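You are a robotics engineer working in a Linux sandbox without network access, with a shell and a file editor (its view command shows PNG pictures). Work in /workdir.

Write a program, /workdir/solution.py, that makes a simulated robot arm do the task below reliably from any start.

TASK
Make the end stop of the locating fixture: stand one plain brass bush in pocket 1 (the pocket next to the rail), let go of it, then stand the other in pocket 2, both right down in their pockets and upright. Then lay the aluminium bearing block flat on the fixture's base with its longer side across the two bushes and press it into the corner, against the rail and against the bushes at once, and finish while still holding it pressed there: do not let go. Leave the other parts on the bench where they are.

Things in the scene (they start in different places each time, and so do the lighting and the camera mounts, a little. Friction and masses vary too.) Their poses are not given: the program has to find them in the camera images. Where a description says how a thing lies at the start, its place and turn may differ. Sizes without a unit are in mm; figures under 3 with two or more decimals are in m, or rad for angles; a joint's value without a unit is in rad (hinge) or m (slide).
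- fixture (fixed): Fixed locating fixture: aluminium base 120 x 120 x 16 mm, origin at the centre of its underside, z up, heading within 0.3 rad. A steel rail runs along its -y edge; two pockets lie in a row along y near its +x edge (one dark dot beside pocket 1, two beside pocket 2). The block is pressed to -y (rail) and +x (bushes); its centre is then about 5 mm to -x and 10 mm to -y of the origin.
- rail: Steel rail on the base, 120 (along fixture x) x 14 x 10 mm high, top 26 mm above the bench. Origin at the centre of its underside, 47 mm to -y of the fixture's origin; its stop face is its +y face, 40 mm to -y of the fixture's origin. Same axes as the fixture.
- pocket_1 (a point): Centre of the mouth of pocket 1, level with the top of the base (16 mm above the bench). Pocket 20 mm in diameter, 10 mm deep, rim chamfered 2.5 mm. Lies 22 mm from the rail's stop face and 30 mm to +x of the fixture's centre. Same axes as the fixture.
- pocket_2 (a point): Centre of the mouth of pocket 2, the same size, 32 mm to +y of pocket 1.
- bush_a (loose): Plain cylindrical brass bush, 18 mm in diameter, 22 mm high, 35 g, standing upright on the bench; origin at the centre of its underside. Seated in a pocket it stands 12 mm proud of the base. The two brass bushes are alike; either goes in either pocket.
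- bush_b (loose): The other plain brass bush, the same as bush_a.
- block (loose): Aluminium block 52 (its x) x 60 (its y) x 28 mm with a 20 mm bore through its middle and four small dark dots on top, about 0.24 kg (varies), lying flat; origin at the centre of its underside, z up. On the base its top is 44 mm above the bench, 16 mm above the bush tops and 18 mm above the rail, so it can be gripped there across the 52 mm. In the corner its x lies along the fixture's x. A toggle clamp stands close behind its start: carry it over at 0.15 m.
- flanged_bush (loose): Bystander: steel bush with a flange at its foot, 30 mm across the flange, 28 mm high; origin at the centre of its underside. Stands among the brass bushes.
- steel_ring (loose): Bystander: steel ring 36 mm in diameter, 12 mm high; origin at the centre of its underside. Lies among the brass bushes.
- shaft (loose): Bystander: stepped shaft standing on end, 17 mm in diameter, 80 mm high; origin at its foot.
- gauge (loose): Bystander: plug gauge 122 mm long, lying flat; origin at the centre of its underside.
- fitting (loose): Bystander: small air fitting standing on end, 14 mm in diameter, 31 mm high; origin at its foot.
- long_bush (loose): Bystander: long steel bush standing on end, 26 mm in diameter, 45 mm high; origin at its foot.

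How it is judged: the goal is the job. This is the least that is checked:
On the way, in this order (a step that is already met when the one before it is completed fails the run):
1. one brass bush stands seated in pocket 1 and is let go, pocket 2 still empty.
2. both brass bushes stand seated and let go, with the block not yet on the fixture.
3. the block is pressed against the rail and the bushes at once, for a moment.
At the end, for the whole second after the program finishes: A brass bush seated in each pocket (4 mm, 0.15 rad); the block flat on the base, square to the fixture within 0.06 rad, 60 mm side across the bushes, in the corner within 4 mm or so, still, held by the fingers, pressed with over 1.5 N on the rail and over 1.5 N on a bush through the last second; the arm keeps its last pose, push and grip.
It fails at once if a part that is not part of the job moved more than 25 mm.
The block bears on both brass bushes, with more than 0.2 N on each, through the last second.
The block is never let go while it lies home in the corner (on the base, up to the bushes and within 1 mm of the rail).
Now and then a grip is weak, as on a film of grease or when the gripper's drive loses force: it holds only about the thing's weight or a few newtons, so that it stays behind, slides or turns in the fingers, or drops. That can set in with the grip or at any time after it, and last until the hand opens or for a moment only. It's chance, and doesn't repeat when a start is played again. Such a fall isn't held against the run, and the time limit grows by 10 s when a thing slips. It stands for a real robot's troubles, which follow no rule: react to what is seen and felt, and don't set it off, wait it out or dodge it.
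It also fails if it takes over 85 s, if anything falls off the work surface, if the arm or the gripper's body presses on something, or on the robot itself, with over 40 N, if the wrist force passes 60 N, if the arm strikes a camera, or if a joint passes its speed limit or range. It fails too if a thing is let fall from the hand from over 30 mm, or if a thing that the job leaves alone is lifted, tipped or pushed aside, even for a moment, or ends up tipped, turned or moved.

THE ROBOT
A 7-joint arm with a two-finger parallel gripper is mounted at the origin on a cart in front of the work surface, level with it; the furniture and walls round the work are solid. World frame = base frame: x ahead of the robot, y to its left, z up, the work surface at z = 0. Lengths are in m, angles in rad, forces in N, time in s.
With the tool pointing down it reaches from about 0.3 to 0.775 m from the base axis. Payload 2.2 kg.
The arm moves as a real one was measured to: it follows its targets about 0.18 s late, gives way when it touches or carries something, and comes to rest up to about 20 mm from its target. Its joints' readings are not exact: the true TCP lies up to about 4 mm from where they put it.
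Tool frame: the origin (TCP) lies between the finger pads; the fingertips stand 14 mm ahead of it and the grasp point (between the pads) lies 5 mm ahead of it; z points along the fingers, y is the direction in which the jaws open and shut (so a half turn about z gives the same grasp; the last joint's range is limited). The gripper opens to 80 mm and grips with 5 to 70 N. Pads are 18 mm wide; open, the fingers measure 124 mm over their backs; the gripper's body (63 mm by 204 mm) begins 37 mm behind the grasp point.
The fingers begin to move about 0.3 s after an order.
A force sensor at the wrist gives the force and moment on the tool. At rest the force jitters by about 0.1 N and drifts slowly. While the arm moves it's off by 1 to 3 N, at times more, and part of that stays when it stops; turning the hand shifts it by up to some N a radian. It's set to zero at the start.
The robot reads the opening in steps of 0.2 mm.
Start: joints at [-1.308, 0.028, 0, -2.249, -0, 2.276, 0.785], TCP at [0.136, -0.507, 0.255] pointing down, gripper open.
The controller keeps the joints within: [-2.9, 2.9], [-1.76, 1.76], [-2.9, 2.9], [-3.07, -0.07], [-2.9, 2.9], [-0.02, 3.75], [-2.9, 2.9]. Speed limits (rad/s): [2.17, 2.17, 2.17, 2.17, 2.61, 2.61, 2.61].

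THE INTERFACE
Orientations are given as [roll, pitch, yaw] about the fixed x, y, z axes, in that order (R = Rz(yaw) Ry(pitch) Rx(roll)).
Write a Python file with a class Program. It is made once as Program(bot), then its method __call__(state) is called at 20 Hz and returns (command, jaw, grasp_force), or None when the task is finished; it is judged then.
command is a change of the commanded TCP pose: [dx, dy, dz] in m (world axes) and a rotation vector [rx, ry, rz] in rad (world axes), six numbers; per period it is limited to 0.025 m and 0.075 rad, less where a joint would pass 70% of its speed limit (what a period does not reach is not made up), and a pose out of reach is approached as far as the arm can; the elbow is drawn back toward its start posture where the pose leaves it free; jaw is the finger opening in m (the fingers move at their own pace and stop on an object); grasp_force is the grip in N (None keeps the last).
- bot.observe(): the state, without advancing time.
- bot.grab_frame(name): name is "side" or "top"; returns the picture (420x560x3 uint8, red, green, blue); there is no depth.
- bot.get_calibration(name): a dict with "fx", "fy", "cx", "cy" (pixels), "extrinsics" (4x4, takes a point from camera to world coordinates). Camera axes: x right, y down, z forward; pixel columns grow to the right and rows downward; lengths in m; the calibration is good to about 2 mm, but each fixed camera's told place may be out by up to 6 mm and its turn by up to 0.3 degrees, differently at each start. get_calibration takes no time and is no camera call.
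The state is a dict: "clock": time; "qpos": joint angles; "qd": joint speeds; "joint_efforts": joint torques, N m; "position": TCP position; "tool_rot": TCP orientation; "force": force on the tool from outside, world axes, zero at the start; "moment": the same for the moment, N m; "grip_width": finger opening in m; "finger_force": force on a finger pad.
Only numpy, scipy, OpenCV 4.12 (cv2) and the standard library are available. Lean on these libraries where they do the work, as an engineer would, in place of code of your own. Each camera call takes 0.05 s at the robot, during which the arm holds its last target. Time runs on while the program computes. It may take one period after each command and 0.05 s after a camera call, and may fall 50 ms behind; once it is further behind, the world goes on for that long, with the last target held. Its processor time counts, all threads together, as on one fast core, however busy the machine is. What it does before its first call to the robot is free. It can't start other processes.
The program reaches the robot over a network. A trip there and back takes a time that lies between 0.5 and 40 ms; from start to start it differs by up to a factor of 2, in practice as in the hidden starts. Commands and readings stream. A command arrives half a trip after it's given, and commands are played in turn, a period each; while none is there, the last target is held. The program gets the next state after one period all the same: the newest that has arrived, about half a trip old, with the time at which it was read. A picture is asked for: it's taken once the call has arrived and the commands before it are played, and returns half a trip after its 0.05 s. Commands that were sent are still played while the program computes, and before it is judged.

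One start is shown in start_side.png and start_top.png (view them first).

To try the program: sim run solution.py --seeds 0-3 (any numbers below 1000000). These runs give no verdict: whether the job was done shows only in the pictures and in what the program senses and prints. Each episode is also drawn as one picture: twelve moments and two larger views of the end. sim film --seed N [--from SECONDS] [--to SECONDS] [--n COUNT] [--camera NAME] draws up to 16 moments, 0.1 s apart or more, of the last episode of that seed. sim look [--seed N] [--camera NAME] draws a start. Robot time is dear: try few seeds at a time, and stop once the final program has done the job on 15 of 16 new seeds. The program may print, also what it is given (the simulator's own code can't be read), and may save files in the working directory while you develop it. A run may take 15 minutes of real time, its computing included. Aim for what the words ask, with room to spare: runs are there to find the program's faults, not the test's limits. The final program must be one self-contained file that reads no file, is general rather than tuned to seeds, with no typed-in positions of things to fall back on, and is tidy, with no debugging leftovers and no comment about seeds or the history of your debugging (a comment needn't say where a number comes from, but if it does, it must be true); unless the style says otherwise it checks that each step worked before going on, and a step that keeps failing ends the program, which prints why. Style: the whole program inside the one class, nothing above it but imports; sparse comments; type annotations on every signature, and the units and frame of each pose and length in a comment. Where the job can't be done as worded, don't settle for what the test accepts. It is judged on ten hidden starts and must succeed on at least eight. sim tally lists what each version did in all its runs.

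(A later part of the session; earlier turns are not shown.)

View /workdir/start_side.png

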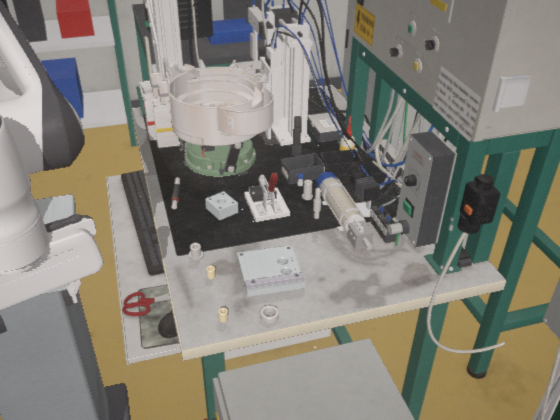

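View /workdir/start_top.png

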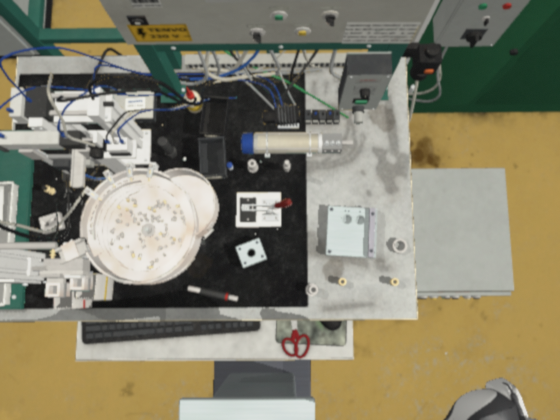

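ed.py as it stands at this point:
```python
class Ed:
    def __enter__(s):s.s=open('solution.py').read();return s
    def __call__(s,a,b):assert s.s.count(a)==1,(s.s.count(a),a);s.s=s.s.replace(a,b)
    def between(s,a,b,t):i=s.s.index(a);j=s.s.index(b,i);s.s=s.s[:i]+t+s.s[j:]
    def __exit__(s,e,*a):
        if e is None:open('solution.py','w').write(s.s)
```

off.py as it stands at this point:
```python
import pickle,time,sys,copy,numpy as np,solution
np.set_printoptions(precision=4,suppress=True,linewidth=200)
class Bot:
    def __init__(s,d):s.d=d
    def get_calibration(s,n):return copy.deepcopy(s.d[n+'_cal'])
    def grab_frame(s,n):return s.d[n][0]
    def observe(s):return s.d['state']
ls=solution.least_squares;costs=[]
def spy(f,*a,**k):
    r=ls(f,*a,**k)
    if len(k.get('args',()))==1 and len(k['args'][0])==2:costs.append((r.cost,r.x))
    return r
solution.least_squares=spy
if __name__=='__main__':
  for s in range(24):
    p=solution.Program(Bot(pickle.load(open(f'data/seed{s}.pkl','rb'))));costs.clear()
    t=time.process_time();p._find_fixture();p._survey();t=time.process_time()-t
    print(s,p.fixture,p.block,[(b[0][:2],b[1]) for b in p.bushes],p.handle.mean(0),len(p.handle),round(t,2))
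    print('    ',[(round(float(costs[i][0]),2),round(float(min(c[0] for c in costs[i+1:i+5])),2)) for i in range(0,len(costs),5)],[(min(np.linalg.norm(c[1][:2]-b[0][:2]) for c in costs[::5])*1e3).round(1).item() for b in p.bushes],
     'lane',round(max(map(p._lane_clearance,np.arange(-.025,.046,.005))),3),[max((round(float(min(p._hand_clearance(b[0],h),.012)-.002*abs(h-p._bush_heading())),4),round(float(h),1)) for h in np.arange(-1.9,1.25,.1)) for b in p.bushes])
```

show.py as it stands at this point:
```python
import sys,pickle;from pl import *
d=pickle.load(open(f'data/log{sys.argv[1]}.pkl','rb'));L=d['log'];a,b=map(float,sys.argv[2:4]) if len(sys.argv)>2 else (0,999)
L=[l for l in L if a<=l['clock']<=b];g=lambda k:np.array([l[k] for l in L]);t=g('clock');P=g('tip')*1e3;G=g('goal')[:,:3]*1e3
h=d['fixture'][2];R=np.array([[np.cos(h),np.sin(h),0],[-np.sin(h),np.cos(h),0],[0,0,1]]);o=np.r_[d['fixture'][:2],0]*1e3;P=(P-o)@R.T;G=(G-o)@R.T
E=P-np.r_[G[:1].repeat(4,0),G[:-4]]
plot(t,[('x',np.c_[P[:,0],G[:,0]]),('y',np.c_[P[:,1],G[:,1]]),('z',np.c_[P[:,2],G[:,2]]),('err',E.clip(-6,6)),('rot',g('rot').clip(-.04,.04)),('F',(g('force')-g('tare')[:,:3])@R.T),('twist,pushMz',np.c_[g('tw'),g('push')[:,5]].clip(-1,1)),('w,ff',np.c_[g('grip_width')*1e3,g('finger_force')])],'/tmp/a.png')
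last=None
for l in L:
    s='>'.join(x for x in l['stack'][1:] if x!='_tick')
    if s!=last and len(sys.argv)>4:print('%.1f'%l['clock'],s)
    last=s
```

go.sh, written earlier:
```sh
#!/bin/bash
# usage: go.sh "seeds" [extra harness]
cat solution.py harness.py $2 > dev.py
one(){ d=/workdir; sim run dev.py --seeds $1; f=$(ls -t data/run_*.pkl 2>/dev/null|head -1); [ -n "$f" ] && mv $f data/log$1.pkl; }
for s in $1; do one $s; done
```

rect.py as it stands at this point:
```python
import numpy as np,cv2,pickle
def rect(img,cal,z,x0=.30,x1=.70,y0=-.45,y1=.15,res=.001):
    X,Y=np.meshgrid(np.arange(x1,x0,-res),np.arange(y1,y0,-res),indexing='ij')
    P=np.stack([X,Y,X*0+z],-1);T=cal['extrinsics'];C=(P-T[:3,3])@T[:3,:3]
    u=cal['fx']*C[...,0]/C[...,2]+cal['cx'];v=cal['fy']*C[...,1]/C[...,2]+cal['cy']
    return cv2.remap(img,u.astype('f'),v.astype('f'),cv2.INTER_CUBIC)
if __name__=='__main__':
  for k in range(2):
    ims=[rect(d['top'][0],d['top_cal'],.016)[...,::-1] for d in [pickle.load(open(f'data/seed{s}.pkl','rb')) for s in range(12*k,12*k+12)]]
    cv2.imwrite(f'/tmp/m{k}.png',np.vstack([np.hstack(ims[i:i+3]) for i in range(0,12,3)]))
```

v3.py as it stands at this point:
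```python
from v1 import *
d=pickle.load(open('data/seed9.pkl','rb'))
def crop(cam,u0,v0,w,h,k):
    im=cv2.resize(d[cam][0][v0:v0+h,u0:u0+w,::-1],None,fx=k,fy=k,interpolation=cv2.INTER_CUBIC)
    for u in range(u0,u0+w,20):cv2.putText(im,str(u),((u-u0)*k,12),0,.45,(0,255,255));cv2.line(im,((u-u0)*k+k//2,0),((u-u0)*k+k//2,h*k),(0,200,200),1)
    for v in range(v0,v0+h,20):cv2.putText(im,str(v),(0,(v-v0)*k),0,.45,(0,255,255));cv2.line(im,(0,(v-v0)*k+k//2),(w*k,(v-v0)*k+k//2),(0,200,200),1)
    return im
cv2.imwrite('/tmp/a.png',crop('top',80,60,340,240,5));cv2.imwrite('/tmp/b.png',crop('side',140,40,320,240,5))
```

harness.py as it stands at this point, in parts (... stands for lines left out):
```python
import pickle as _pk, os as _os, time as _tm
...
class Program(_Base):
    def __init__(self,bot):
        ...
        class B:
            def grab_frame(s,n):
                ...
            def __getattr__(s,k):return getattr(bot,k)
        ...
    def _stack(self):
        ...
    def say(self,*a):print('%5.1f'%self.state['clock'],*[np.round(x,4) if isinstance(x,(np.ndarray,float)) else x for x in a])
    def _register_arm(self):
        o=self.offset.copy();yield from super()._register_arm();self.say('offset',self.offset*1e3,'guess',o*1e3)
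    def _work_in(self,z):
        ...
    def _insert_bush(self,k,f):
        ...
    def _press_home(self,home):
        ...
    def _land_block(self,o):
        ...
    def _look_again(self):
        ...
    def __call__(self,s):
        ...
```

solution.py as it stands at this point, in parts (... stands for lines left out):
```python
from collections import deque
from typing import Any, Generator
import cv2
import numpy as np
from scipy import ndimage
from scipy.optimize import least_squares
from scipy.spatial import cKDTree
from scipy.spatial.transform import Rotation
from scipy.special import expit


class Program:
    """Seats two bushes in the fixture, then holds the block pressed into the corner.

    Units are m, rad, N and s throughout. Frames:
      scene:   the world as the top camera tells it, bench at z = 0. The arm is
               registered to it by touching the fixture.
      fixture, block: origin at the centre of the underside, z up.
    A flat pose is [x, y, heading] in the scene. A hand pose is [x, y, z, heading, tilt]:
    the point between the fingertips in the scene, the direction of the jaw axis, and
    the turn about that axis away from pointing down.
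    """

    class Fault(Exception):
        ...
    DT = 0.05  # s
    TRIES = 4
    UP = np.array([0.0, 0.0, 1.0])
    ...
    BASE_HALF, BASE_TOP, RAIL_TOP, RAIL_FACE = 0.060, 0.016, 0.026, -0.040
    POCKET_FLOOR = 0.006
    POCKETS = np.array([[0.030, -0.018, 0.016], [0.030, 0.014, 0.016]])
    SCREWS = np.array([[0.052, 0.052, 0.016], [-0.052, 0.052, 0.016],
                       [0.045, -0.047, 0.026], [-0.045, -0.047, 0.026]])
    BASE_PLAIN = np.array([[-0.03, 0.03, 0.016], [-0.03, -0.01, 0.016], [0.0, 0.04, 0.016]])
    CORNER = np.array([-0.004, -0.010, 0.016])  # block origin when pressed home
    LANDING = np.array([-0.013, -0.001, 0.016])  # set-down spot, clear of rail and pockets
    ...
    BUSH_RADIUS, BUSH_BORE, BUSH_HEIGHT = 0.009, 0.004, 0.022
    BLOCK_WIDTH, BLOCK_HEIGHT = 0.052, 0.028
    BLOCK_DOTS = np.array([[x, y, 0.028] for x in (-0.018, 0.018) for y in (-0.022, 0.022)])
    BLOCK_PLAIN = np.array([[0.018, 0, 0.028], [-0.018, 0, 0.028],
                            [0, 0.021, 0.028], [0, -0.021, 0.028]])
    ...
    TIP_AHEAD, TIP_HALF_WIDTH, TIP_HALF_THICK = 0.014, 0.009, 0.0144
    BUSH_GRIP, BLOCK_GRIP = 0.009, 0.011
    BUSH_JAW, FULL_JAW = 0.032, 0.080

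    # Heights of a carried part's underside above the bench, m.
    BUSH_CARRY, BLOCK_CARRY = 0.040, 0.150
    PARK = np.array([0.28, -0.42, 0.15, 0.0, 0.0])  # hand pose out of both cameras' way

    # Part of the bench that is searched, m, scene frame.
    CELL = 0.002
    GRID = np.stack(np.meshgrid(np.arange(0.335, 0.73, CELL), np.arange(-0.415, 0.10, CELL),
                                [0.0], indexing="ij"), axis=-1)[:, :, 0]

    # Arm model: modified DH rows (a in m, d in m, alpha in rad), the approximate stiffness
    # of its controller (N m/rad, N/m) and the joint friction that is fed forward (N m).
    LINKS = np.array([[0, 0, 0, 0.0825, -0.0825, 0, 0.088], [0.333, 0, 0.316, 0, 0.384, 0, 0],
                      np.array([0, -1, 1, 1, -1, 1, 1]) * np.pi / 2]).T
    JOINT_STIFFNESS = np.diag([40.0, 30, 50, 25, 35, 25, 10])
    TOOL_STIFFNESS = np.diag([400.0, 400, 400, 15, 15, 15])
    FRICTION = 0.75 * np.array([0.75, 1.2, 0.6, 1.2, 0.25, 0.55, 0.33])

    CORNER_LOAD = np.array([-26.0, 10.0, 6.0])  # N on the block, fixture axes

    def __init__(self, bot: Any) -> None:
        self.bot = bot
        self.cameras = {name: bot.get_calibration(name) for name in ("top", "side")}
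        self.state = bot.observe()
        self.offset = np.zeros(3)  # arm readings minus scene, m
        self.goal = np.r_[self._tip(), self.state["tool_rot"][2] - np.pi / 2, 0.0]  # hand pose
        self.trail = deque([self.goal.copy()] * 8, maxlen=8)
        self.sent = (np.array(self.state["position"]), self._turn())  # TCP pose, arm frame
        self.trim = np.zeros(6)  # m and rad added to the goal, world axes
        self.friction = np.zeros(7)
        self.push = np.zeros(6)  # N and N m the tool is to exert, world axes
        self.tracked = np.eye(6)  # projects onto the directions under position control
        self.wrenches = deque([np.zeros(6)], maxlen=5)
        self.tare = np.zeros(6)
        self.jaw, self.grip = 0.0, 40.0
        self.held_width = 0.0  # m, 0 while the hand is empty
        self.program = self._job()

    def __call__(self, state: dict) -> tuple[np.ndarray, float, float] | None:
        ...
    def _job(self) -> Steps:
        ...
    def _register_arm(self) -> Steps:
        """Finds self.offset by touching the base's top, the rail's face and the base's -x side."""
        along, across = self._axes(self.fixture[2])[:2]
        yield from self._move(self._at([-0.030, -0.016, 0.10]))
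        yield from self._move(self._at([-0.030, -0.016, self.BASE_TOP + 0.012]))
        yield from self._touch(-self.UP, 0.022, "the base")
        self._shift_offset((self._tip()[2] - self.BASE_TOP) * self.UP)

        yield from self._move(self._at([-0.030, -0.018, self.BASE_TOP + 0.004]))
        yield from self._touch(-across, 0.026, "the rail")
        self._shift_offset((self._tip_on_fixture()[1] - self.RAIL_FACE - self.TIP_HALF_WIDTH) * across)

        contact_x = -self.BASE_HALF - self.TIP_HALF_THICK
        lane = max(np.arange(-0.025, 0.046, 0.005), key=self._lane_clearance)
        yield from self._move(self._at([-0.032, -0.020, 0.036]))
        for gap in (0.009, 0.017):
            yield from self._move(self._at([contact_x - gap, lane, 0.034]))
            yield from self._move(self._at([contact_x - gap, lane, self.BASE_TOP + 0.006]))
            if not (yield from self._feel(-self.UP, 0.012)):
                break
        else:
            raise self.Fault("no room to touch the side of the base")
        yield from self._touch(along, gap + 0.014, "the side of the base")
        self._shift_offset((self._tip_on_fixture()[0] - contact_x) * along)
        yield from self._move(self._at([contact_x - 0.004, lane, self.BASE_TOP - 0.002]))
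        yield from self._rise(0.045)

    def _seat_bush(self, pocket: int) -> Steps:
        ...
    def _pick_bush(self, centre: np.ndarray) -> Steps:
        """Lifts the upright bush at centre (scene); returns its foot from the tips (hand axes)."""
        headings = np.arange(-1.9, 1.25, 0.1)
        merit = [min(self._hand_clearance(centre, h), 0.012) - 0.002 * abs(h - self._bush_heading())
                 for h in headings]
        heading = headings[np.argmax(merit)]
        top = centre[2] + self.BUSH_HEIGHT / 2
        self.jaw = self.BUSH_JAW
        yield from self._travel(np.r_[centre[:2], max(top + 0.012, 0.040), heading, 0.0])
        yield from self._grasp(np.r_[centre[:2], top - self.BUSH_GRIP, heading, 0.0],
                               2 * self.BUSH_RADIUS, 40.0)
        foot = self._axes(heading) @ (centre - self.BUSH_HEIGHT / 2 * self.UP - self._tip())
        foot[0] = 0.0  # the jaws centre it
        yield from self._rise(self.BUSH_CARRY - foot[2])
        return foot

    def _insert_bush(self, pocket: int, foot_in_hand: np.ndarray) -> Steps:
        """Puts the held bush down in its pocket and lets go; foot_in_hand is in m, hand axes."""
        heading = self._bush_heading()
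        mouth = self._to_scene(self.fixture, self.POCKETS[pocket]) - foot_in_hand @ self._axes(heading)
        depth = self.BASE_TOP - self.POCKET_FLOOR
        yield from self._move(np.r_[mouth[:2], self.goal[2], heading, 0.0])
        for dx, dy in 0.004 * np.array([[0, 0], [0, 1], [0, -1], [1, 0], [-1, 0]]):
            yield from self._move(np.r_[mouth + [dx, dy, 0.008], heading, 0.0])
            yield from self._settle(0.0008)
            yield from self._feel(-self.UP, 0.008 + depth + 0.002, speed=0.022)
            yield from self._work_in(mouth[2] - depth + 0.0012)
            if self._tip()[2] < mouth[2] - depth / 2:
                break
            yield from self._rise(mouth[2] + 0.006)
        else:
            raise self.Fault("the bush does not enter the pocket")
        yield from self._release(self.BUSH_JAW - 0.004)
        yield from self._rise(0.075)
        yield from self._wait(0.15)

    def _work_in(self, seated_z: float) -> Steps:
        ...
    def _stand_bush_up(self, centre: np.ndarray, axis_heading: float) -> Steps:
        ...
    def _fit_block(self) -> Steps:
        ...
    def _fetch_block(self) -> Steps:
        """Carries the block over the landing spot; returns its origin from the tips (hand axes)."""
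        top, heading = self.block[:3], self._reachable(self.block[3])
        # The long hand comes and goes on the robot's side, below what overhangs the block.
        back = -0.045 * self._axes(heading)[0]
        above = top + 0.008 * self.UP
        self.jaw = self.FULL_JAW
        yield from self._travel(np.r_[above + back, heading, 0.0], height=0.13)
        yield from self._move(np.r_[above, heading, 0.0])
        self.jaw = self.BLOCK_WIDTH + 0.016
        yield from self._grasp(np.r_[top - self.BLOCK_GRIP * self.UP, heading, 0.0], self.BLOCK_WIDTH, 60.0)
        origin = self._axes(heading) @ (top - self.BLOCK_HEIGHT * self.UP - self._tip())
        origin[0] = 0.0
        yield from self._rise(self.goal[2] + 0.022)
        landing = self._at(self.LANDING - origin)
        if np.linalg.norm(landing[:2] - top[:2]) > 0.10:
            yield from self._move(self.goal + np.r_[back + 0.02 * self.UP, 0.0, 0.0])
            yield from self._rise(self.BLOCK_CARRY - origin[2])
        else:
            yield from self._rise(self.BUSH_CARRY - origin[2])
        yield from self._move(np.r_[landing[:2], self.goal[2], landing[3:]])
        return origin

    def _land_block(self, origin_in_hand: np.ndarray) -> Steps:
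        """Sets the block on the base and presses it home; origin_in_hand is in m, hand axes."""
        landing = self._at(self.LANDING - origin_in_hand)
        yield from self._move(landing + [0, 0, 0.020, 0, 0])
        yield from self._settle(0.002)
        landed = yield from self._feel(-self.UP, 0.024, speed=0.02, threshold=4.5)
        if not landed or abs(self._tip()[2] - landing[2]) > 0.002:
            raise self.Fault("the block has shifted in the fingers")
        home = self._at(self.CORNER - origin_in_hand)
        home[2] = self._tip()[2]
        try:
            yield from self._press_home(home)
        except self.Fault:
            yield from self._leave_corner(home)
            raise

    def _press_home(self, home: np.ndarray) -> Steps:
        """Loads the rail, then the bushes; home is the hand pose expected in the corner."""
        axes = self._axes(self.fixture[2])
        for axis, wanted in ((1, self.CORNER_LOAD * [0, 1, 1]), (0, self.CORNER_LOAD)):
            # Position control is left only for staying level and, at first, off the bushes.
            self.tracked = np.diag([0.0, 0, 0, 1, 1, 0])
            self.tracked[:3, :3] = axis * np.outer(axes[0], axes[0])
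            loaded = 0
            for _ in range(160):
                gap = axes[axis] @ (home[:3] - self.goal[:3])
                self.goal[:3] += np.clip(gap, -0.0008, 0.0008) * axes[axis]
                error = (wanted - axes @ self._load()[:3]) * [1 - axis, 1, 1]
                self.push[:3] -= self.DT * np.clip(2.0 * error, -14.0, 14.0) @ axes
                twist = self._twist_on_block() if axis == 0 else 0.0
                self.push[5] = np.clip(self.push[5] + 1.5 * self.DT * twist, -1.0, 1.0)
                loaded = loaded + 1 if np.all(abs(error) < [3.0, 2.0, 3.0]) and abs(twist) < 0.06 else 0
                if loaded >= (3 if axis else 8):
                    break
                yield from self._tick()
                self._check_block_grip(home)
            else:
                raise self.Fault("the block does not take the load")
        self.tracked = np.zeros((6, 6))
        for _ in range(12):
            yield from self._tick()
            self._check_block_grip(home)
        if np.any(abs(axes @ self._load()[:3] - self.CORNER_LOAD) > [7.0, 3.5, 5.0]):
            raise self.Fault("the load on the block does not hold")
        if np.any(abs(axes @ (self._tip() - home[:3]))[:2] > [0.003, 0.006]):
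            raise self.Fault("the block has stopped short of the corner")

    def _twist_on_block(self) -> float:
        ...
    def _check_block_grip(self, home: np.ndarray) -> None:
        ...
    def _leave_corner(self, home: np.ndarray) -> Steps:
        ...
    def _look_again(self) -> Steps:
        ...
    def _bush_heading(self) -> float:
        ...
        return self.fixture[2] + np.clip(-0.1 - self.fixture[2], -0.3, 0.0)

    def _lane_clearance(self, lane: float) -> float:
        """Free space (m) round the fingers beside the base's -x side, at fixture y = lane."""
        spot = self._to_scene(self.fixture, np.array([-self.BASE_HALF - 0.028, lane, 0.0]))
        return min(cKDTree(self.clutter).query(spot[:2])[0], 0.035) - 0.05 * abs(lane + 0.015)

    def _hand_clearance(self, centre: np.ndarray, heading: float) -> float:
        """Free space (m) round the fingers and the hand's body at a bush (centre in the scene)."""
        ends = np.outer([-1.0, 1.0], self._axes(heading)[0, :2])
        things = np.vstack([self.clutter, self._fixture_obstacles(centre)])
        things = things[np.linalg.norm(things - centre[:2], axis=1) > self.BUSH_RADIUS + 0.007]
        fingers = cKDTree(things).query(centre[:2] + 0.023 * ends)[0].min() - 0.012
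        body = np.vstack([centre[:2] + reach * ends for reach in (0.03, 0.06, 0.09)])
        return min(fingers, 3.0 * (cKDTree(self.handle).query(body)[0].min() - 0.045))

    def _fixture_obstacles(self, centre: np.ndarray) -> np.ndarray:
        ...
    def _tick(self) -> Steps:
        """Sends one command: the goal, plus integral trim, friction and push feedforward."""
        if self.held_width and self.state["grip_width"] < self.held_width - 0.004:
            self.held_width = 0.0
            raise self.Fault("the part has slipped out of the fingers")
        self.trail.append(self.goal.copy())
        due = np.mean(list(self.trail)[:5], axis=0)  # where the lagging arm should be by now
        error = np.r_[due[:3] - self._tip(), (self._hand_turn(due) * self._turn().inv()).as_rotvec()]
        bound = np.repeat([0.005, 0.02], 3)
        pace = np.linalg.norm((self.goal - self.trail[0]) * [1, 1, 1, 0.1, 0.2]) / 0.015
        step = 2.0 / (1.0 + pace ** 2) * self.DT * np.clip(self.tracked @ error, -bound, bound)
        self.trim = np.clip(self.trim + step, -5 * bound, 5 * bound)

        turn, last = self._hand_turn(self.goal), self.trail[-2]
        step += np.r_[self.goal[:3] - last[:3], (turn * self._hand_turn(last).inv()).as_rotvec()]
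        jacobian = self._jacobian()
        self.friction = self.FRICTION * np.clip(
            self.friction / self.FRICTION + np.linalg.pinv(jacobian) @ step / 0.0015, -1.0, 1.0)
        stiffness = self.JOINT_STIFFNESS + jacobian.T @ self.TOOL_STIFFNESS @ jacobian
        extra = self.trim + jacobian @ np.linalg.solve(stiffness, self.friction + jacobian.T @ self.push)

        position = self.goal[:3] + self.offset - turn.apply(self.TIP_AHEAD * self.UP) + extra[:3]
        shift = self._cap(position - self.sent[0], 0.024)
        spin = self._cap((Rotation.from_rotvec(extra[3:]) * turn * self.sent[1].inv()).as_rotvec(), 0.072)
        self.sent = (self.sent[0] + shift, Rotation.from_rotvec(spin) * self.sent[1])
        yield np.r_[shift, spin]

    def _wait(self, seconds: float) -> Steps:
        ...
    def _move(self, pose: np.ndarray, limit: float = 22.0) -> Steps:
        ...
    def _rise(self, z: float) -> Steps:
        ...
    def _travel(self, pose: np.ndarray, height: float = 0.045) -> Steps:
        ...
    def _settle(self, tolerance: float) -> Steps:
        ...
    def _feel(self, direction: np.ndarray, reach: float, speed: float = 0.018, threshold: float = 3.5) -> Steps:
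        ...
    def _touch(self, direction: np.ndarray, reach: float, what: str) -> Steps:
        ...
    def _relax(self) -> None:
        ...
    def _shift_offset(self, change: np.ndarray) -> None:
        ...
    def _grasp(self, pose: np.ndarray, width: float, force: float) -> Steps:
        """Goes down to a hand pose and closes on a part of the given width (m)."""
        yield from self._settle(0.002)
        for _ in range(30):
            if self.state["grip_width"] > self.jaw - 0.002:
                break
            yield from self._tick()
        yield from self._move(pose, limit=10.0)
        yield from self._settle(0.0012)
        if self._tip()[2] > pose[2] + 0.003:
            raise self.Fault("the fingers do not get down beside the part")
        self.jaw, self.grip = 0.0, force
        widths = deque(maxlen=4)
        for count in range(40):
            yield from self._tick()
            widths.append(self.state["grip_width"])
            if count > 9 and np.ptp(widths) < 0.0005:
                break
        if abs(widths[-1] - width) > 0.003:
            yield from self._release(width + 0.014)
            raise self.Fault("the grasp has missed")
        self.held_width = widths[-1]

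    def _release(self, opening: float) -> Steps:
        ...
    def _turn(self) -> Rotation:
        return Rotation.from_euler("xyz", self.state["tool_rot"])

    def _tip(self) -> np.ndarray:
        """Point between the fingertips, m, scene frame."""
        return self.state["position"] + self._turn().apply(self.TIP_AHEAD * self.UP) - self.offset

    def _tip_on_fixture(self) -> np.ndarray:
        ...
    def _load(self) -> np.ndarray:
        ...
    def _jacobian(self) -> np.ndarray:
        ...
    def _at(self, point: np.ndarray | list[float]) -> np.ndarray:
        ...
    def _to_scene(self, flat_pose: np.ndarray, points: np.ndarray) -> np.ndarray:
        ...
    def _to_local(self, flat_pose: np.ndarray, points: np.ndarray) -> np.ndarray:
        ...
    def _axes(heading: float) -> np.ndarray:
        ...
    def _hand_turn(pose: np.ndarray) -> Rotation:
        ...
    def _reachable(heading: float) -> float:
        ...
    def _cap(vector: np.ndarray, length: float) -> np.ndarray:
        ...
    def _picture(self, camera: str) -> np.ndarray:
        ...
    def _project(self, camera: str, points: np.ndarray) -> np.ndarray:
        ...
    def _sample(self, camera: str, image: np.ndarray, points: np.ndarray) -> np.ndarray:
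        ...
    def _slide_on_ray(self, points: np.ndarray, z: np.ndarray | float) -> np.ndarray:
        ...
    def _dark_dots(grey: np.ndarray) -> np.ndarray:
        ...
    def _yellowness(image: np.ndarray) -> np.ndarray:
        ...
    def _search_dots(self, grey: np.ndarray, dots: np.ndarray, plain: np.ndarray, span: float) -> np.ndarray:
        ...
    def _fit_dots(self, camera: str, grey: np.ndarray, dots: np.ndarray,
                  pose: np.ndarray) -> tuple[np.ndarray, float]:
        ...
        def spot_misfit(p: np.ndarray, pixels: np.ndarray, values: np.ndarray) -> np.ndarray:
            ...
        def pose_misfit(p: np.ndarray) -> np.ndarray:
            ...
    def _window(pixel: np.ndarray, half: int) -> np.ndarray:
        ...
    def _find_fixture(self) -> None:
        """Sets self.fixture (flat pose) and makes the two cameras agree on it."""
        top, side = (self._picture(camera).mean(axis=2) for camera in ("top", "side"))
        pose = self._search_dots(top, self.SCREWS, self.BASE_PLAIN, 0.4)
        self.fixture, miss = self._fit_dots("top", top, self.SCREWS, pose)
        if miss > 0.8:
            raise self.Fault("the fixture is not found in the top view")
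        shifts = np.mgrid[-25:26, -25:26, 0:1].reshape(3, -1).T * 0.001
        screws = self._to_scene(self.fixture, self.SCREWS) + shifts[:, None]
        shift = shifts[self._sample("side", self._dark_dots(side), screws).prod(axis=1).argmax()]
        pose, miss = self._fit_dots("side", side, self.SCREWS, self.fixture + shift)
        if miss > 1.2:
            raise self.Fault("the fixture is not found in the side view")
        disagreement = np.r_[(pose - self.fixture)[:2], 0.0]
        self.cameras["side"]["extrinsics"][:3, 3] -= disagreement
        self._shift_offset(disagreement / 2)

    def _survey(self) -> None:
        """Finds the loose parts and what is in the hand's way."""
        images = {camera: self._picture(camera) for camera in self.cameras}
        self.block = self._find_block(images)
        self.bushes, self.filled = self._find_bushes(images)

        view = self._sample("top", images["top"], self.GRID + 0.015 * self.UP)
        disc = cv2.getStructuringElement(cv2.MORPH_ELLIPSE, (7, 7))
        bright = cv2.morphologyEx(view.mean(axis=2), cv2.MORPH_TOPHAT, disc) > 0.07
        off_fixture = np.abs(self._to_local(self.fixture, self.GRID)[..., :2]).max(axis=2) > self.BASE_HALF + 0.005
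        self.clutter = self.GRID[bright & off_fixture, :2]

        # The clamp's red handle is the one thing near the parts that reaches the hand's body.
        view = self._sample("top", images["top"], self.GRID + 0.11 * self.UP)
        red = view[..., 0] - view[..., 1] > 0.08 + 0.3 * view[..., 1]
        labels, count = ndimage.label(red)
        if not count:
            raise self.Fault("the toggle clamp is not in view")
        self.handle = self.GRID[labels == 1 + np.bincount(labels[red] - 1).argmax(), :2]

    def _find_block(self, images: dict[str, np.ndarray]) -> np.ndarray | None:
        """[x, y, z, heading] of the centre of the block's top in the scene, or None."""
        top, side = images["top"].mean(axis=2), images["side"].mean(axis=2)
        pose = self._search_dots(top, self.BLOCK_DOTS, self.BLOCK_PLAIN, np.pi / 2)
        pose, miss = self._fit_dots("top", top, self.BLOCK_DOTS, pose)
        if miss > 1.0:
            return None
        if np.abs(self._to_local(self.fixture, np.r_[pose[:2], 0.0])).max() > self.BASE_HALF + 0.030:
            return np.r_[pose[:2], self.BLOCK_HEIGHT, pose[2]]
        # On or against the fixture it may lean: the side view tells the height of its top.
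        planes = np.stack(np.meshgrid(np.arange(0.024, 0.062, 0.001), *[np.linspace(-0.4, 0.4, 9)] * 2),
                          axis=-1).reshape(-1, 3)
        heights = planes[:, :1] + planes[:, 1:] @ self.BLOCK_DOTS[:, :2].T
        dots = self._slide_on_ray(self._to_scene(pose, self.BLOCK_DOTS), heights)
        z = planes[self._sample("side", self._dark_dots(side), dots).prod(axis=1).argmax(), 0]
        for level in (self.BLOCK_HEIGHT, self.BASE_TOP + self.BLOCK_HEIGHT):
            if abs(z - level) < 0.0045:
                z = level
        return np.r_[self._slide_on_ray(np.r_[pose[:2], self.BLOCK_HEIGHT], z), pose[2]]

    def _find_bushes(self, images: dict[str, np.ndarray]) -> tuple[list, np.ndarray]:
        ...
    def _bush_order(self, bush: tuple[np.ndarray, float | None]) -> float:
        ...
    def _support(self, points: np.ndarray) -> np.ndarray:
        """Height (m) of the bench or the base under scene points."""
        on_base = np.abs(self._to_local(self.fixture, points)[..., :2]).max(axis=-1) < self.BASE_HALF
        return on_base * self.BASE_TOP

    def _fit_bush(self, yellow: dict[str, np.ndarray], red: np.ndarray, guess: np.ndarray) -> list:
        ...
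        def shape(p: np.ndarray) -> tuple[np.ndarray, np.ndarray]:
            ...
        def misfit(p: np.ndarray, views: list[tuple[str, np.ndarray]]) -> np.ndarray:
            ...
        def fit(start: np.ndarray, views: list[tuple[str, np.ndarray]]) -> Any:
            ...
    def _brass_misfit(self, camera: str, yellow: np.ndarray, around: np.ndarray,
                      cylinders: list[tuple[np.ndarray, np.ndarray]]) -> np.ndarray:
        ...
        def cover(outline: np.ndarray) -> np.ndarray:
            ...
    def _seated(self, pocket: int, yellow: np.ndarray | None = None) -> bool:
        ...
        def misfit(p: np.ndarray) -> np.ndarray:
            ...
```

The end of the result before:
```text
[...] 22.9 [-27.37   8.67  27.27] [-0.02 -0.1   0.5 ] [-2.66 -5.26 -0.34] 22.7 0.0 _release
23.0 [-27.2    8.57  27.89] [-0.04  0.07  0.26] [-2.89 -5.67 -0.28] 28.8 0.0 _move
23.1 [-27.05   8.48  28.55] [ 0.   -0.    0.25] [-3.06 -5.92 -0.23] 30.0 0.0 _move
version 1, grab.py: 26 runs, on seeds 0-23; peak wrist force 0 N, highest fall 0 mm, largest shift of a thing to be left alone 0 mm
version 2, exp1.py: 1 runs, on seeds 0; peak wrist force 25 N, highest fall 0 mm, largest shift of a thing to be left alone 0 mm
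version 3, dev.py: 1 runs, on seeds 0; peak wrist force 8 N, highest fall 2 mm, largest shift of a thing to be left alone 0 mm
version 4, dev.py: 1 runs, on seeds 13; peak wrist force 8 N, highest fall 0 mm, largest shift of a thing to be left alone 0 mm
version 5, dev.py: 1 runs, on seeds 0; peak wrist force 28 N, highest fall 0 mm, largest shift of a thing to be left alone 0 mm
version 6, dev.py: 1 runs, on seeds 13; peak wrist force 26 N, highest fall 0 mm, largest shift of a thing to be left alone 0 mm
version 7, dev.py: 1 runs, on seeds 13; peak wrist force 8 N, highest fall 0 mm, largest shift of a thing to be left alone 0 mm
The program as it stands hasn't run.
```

```bash
cd /workdir; cat > cal.py <<'E'

class Program(Program):
    def _job(self):
        self._find_fixture();self._survey();yield from self._register_arm()
        h=self.fixture[2];A=self._axes(h)
        for x in (-.05,.0,.05):
            yield from self._travel(self._at([x,-.022,.020]),.035);yield from self._touch(-A[1],.03,'rail');self.say('rail',self._tip_on_fixture()*1e3)
            yield from self._move(self._at([x,-.027,.021]))
        for p in ([.03,.045],[-.045,.03]):
            yield from self._travel(self._at([*p,.022]),.035);yield from self._touch(-self.UP,.03,'b');self.say('base',self._tip_on_fixture()*1e3)
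        for p in ([.55,-.36],[.46,-.36],[.39,-.33],[.50,-.20],[.39,-.17],[.39,-.10],[.39,-.04],[.46,-.11]):
            d=cKDTree(self.clutter).query(p)[0]
            if d<.026:print('skip',p);continue
            yield from self._travel(np.r_[p,.007,-.3,0]);yield from self._touch(-self.UP,.02,'b');self.say('bench',self._tip()*1e3)
E
./go.sh 2 cal.py
```

```text
seed 2: ran (50.58 s, 0.19 s of it while the program computed)
  peaks (forces smoothed over 0.04 s; joint_speed as a share of its limit): {'wrist_N': 11.6, 'joint_speed': 0.34}
  printed:
     14.2 offset [-4.5357 -3.1298 -0.3935] guess [-0.5862  3.6082  0.    ]
     16.7 rail [-49.7846 -31.0011  20.7003]
     20.1 rail [  0.3964 -31.5296  20.7817]
     23.5 rail [ 50.1429 -32.0235  20.8243]
     27.1 base [30.3137 44.1506 16.1591]
     30.2 base [-44.7906  30.3331  15.9706]
     34.1 bench [ 549.9834 -359.385    -2.4318]
     38.0 bench [ 460.7829 -358.5869   -2.5725]
    skip [0.39, -0.33]
    skip [0.5, -0.2]
     42.1 bench [ 389.8106 -170.0158   -2.8528]
     45.7 bench [ 389.9248 -100.0803   -0.3638]
     49.3 bench [389.9052 -40.0809  -0.3649]
    skip [0.46, -0.11]
    Done: the block is held against the rail and both bushes.
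seed 2 drawn, picture: /workdir/pics/film_33_2.png
1 run
```

```bash
cd /workdir; python3 - <<'E'
from ed import Ed
with Ed() as r:
    r("      scene:   the world as the top camera tells it, bench at z = 0. The arm is\n               registered to it by touching the fixture.",
      "      scene: the world as the top camera tells it, the fixture's underside at z = 0.\n        The arm is registered to it by touching the fixture.")
    r("    CELL = 0.002\n","    CELL = 0.002\n")
    r("    # Part of the bench that is searched","    BARE_BENCH = -0.0024  # m, scene z of the bench beside the black mat\n\n    # Part of the bench that is searched")
    r("    CORNER_LOAD = np.array([-26.0, 10.0, 6.0])  # N on the block, fixture axes\n",
"""    # Loads on the block, N, fixture axes: on the rail, on the bushes too, then in full. A light
    # rail load lets it square up on both bushes; the down-force keeps it from tipping over them.
    LOADS = np.array([[0.0, 6.0, 5.0], [-22.0, 6.0, 15.0], [-22.0, 10.5, 15.0]])
""")
    r("        self.offset = np.zeros(3)  # arm readings minus scene, m\n","        self.skew, self.offset = Rotation.identity(), np.zeros(3)  # scene to arm frame; m\n")
    r("        self.tracked = np.eye(6)  # projects","        self.lean = np.zeros(6)  # m and rad added to the goal to exert it\n        self.tracked = np.eye(6)  # projects")
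    r.between('        """Finds self.offset by','        contact_x =','''        """Finds self.offset and self.skew by touching the base's top, the rail and the base's -x side."""
        along, across = self._axes(self.fixture[2])[:2]
        contact_y = self.RAIL_FACE + self.TIP_HALF_WIDTH
        yield from self._move(self._at([0.0, -0.016, 0.075]))
        yield from self._move(self._at([-0.010, -0.016, self.BASE_TOP + 0.010]))
        yield from self._touch(-self.UP, 0.020, "the base")
        self._shift_offset((self._tip()[2] - self.BASE_TOP) * self.UP)

        yield from self._move(self._at([0.0, -0.018, self.BASE_TOP + 0.006]))
        yield from self._move(self._at([0.040, -0.020, self.BASE_TOP + 0.004]))
        yield from self._touch(-across, 0.026, "the rail")
        self._shift_offset((self._tip_on_fixture()[1] - contact_y) * across)
        first = self._tip_on_fixture()
        yield from self._move(self._at([0.036, contact_y + 0.006, self.BASE_TOP + 0.006]))
        yield from self._move(self._at([-0.045, contact_y + 0.006, self.BASE_TOP + 0.004]))
        yield from self._touch(-across, 0.012, "the rail")
        run, rise = (first - self._tip_on_fixture())[:2]
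        self.skew = Rotation.from_euler("z", np.clip(rise / run, -0.025, 0.025))
        self._shift_offset(self.skew.apply(self._tip() - self._at([first[0] - run, contact_y, self._tip()[2]])[:3]))

''')
    r("self._move(self._at([-0.032, -0.020, 0.036]))","self._move(self._at([-0.048, -0.022, 0.032]))")
    r("[contact_x - gap, lane, 0.034]","[contact_x - gap, lane, 0.032]")
    r("""        self.friction = self.FRICTION * np.clip(
            self.friction / self.FRICTION + np.linalg.pinv(jacobian) @ step / 0.0015, -1.0, 1.0)
        stiffness = self.JOINT_STIFFNESS + jacobian.T @ self.TOOL_STIFFNESS @ jacobian
        extra = self.trim + jacobian @ np.linalg.solve(stiffness, self.friction + jacobian.T @ self.push)

        position = self.goal[:3] + self.offset - turn.apply(self.TIP_AHEAD * self.UP) + extra[:3]
""","""        give = jacobian @ np.linalg.inv(self.JOINT_STIFFNESS + jacobian.T @ self.TOOL_STIFFNESS @ jacobian)
        lean = give @ jacobian.T @ self.push
        self.slip = np.clip(self.slip + np.linalg.pinv(jacobian) @ (step + lean - self.lean) / 0.0015, -1.0, 1.0)
        self.lean = lean
        extra = self.trim + lean + give @ (self.FRICTION * self.slip)

        position = self.skew.apply(self.goal[:3] - turn.apply(self.TIP_AHEAD * self.UP)) + self.offset + extra[:3]
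        orientation = Rotation.from_rotvec(extra[3:]) * self.skew * turn
""")
    r("(Rotation.from_rotvec(extra[3:]) * turn * self.sent[1].inv())","(orientation * self.sent[1].inv())")
    r("        self.friction = np.zeros(7)\n","        self.slip = np.zeros(7)  # each joint's last direction of travel, -1 to 1\n")
    r('''        return Rotation.from_euler("xyz", self.state["tool_rot"])
''','''        """Tool orientation in the scene."""
        return self.skew.inv() * Rotation.from_euler("xyz", self.state["tool_rot"])
''')
    r('''        return self.state["position"] + self._turn().apply(self.TIP_AHEAD * self.UP) - self.offset
''','''        tcp = self.skew.inv().apply(self.state["position"] - self.offset)
        return tcp + self._turn().apply(self.TIP_AHEAD * self.UP)
''')
    # press
    r.between('        axes = self._axes(self.fixture[2])\n        for axis','        self.tracked = np.zeros((6, 6))','''        axes = self._axes(self.fixture[2])
        self.push[2] = -4.0
        for stage, wanted in enumerate(self.LOADS):
            # Position control is left only for staying level and, at first, off the bushes.
            on_bushes = stage > 0
            self.tracked = np.diag([0.0, 0, 0, 1, 1, 0])
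            self.tracked[:3, :3] = (not on_bushes) * np.outer(axes[0], axes[0])
            toward = 0 if on_bushes else 1
            steady = 0
            for _ in range(140):
                gap = axes[toward] @ (home[:3] - self.goal[:3])
                self.goal[:3] += np.clip(gap, -0.001, 0.001) * axes[toward]
                load = axes @ self._load()[:3]
                error = (wanted - load) * [on_bushes, 1, 1]
                drive = error.copy()
                drive[2] = max(self.LOADS[0, 2], wanted[2] * load[0] / self.LOADS[-1, 0]) - load[2]
                drive[toward] *= abs(gap) < 0.001
                self.push[:3] -= self.DT * np.clip(2.0 * drive, -16.0, 16.0) @ axes
                twist = self._twist_on_block() * on_bushes
                self.push[5] = np.clip(self.push[5] + 2.0 * self.DT * twist, -1.5, 1.5)
                steady = steady + 1 if np.all(abs(error) < [3.0, 1.5, 3.5]) and abs(twist) < 0.05 else 0
                if steady >= 4:
                    break
                yield from self._tick()
                self._check_block_grip(home)
            else:
                raise self.Fault("the block does not take the load")
''')
    r("self._load()[:3] - self.CORNER_LOAD) > [7.0, 3.5, 5.0]):","self._load()[:3] - self.LOADS[-1]) > [6.0, 3.0, 6.0]) or abs(self._twist_on_block()) > 0.12:")
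    r("self.BLOCK_WIDTH, 60.0)","self.BLOCK_WIDTH, 70.0)")
    r("        yield from self._settle(0.0012)\n","        yield from self._settle(0.0022)\n")
    r("mouth[2] - depth / 2:","mouth[2] - 0.004:")
    r("yield from self._move(landing + [0, 0, 0.020, 0, 0])","yield from self._move(landing + [0, 0, 0.017, 0, 0])")
    r("self._feel(-self.UP, 0.024, speed=0.02, threshold=4.5)","self._feel(-self.UP, 0.020, speed=0.022, threshold=4.0)")
    # bench level
    r('''        """Height (m) of the bench or the base under scene points."""
        on_base = np.abs(self._to_local(self.fixture, points)[..., :2]).max(axis=-1) < self.BASE_HALF
        return on_base * self.BASE_TOP
''','''        """Height (m) of the base, the mat or the bare bench under scene points."""
        on_base = np.abs(self._to_local(self.fixture, points)[..., :2]).max(axis=-1) < self.BASE_HALF
        cells = (points[..., :2] - self.GRID[0, 0, :2]).reshape(-1, 2).T / self.CELL
        bare = ndimage.map_coordinates(self.bare, cells, order=1, mode="nearest").reshape(on_base.shape)
        return np.where(on_base, self.BASE_TOP, self.BARE_BENCH * bare)
''')
    r('''        self._shift_offset(disagreement / 2)
''','''        self._shift_offset(disagreement / 2)

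        # The mat is the large dark patch; its convex hull takes in the parts standing on it.
        dark = ndimage.binary_opening(self._sample("top", top, self.GRID) < 0.36, iterations=4)
        mat = cv2.convexHull(np.argwhere(self._largest(dark))[:, ::-1].astype(np.int32))
        self.bare = cv2.blur(cv2.fillConvexPoly(np.ones(dark.shape, np.float32), mat, 0.0), (5, 5))
''')
    r('"""Sets self.fixture (flat pose) and makes the two cameras agree on it."""','"""Sets self.fixture (flat pose), makes the two cameras agree on it and maps the mat."""')
    r.between("        labels, count = ndimage.label(red)","    def _find_block",'''        self.handle = self.GRID[self._largest(red), :2]

    def _largest(self, mask: np.ndarray) -> np.ndarray:
        labels, count = ndimage.label(mask)
        if not count:
            raise self.Fault("the mat or the toggle clamp is not in view")
        return labels == 1 + np.bincount(labels[mask] - 1).argmax()

''')
    r('''        if np.abs(self._to_local(self.fixture, np.r_[pose[:2], 0.0])).max() > self.BASE_HALF + 0.030:
            return np.r_[pose[:2], self.BLOCK_HEIGHT, pose[2]]
''','''        centre = np.r_[pose[:2], self.BLOCK_HEIGHT]
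        if np.abs(self._to_local(self.fixture, centre)[:2]).max() > self.BASE_HALF + 0.030:
            return np.r_[self._slide_on_ray(centre, self.BLOCK_HEIGHT + self._support(centre)), pose[2]]
''')
    r('''        for level in (self.BLOCK_HEIGHT, self.BASE_TOP + self.BLOCK_HEIGHT):
            if abs(z - level) < 0.0045:
                z = level
        return np.r_[self._slide_on_ray(np.r_[pose[:2], self.BLOCK_HEIGHT], z), pose[2]]
''','''        level = self.BLOCK_HEIGHT + self._support(centre)
        return np.r_[self._slide_on_ray(centre, level if abs(z - level) < 0.005 else z), pose[2]]
''')
    r('''        merit = [min(self._hand_clearance(centre, h), 0.012) - 0.002 * abs(h - self._bush_heading())
                 for h in headings]
        heading = headings[np.argmax(merit)]
''','''        heading = headings[np.argmax([self._grasp_merit(centre, h) for h in headings])]
''')
    r('''    def _hand_clearance(''','''    def _grasp_merit(self, centre: np.ndarray, heading: float) -> float:
        """Rates a jaw heading for the bush at centre (scene): room first, then little turning.
        A bush on the mat's edge may lean; jaws that close across the edge square it up."""
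        across = 0.008 * self._axes(heading)[1]
        step = np.ptp(np.minimum(self._support(centre + np.array([across, -across])), 0.0))
        return min(self._hand_clearance(centre, heading), 0.010) - 0.002 * abs(heading - self._bush_heading()) - 4.0 * step

    def _hand_clearance(''')
E
sed -i "s/self.say('offset',self.offset\*1e3,'guess',o\*1e3)/self.say('offset',(self.skew.apply(np.r_[self.fixture[:2],0])+self.offset-np.r_[self.fixture[:2],0])*1e3,'guess',o*1e3,'skew',self.skew.as_rotvec()[2])/" harness.py
cat > v8.py <<'E'
from off import *
import cv2;T=[]
for s in range(24):
    p=solution.Program(Bot(pickle.load(open(f'data/seed{s}.pkl','rb'))));p._find_fixture();p._survey()
    g=p._sample('top',p._picture('top'),p.GRID)[...,::-1]*170;g[(p.bare>.3)&(p.bare<.7)]=(0,0,255);H=np.arange(-1.9,1.25,.1)
    g=cv2.resize(g,None,fx=1.2,fy=1.2)
    for b,l in p.bushes:
        h=H[np.argmax([p._grasp_merit(b,h) for h in H])];assert l is None
        c=np.int32([(b[:2]+a*p._axes(h)[0,:2]+w*p._axes(h)[1,:2]-p.GRID[0,0,:2])[::-1]/p.CELL*1.2 for a,w in((.102,.031),(-.102,.031),(-.102,-.031),(.102,-.031))]);cv2.polylines(g,[c],True,(0,255,0))
    T.append(g[::-1,::-1])
cv2.imwrite('/tmp/b.png',np.vstack([np.hstack(T[i:i+6]) for i in range(0,24,6)]).clip(0,255).astype('u1'))
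E
python3 v8.py; ./go.sh "13 22"; python3 show.py 22 40 99
```

View /tmp/b.png

View /tmp/a.png

```text
seed 13: ran (93.63 s, 0.71 s of it while the program computed)
  peaks (forces smoothed over 0.04 s; joint_speed as a share of its limit): {'wrist_N': 27.0, 'joint_speed': 0.56}
  printed:
     17.5 offset [-2.9416 -3.8021 -0.5178] guess [-3.1774 -0.0778  0.    ] skew -0.0085
     21.9 in hand [  0.    1.  -13.8]
     27.6 work_in dz0 10.0 dz1 9.3 xy err [-1.4 -0.2]
     31.2 work_in dz0 10.2 dz1 9.9 xy err [-1.5  4.8]
     35.2 work_in dz0 10.3 dz1 9.8 xy err [ 1.1 -4.2]
     38.9 work_in dz0 10.3 dz1 9.9 xy err [3.8 0.5]
     43.3 work_in dz0 10.2 dz1 9.8 xy err [-4.2  0.2]
    Pocket 1: the bush does not enter the pocket.
     43.6 look again
     50.0 saw [(array([ 0.56820335, -0.24008512,  0.027     ]), None), (array([ 0.40958974, -0.26035468,  0.0086    ]), None)] [ 0.4521 -0.0096  0.028  -0.3791]
     54.9 in hand [  0.    0.5 -13.5]
     59.3 work_in dz0 5.6 dz1 0.5 xy err [-1.7  0.4]
     65.6 in hand [  0.    2.5 -13.6]
     70.7 work_in dz0 0.3 dz1 0.3 xy err [-0.5  0.4]
     85.0 landed z 32.8177 0.5926
     92.3 home err [ 1.  -0.9  0.2] load [-21.7   9.7  14.6] twist -0.0089 rot [ 0.0008  0.0003 -0.0196]
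    Done: the block is held against the rail and both bushes.
seed 13 drawn, picture: /workdir/pics/film_34_13.png
1 run
seed 22: ran (80.19 s, 0.97 s of it while the program computed)
  peaks (forces smoothed over 0.04 s; joint_speed as a share of its limit): {'wrist_N': 18.62, 'joint_speed': 0.44}
  printed:
     17.5 offset [ 2.8891  0.2077 -0.4951] guess [-0.08    2.4634  0.    ] skew -0.0023
     21.8 in hand [  0.    0.  -13.7]
     27.0 work_in dz0 10.0 dz1 0.1 xy err [-1.9 -0.5]
     33.4 in hand [  0.   -0.8 -13.5]
     38.5 work_in dz0 9.9 dz1 -0.1 xy err [-1.5 -0.7]
    Block: the fingers do not get down beside the part.
     45.7 look again
     49.6 saw [] [ 0.4985 -0.01    0.028   0.0144]
    Block: the hand has run into something.
     54.8 look again
     58.7 saw [] [ 0.4985 -0.01    0.028   0.0144]
    Block: the fingers do not get down beside the part.
     65.5 look again
     69.4 saw [] [ 0.4985 -0.01    0.028   0.0142]
    Block: the hand has run into something.
     74.6 look again
     78.5 saw [] [ 0.4985 -0.01    0.028   0.0141]
    Stopped: could not press the block into the corner.
seed 22 drawn, picture: /workdir/pics/film_35_22.png
1 run
```

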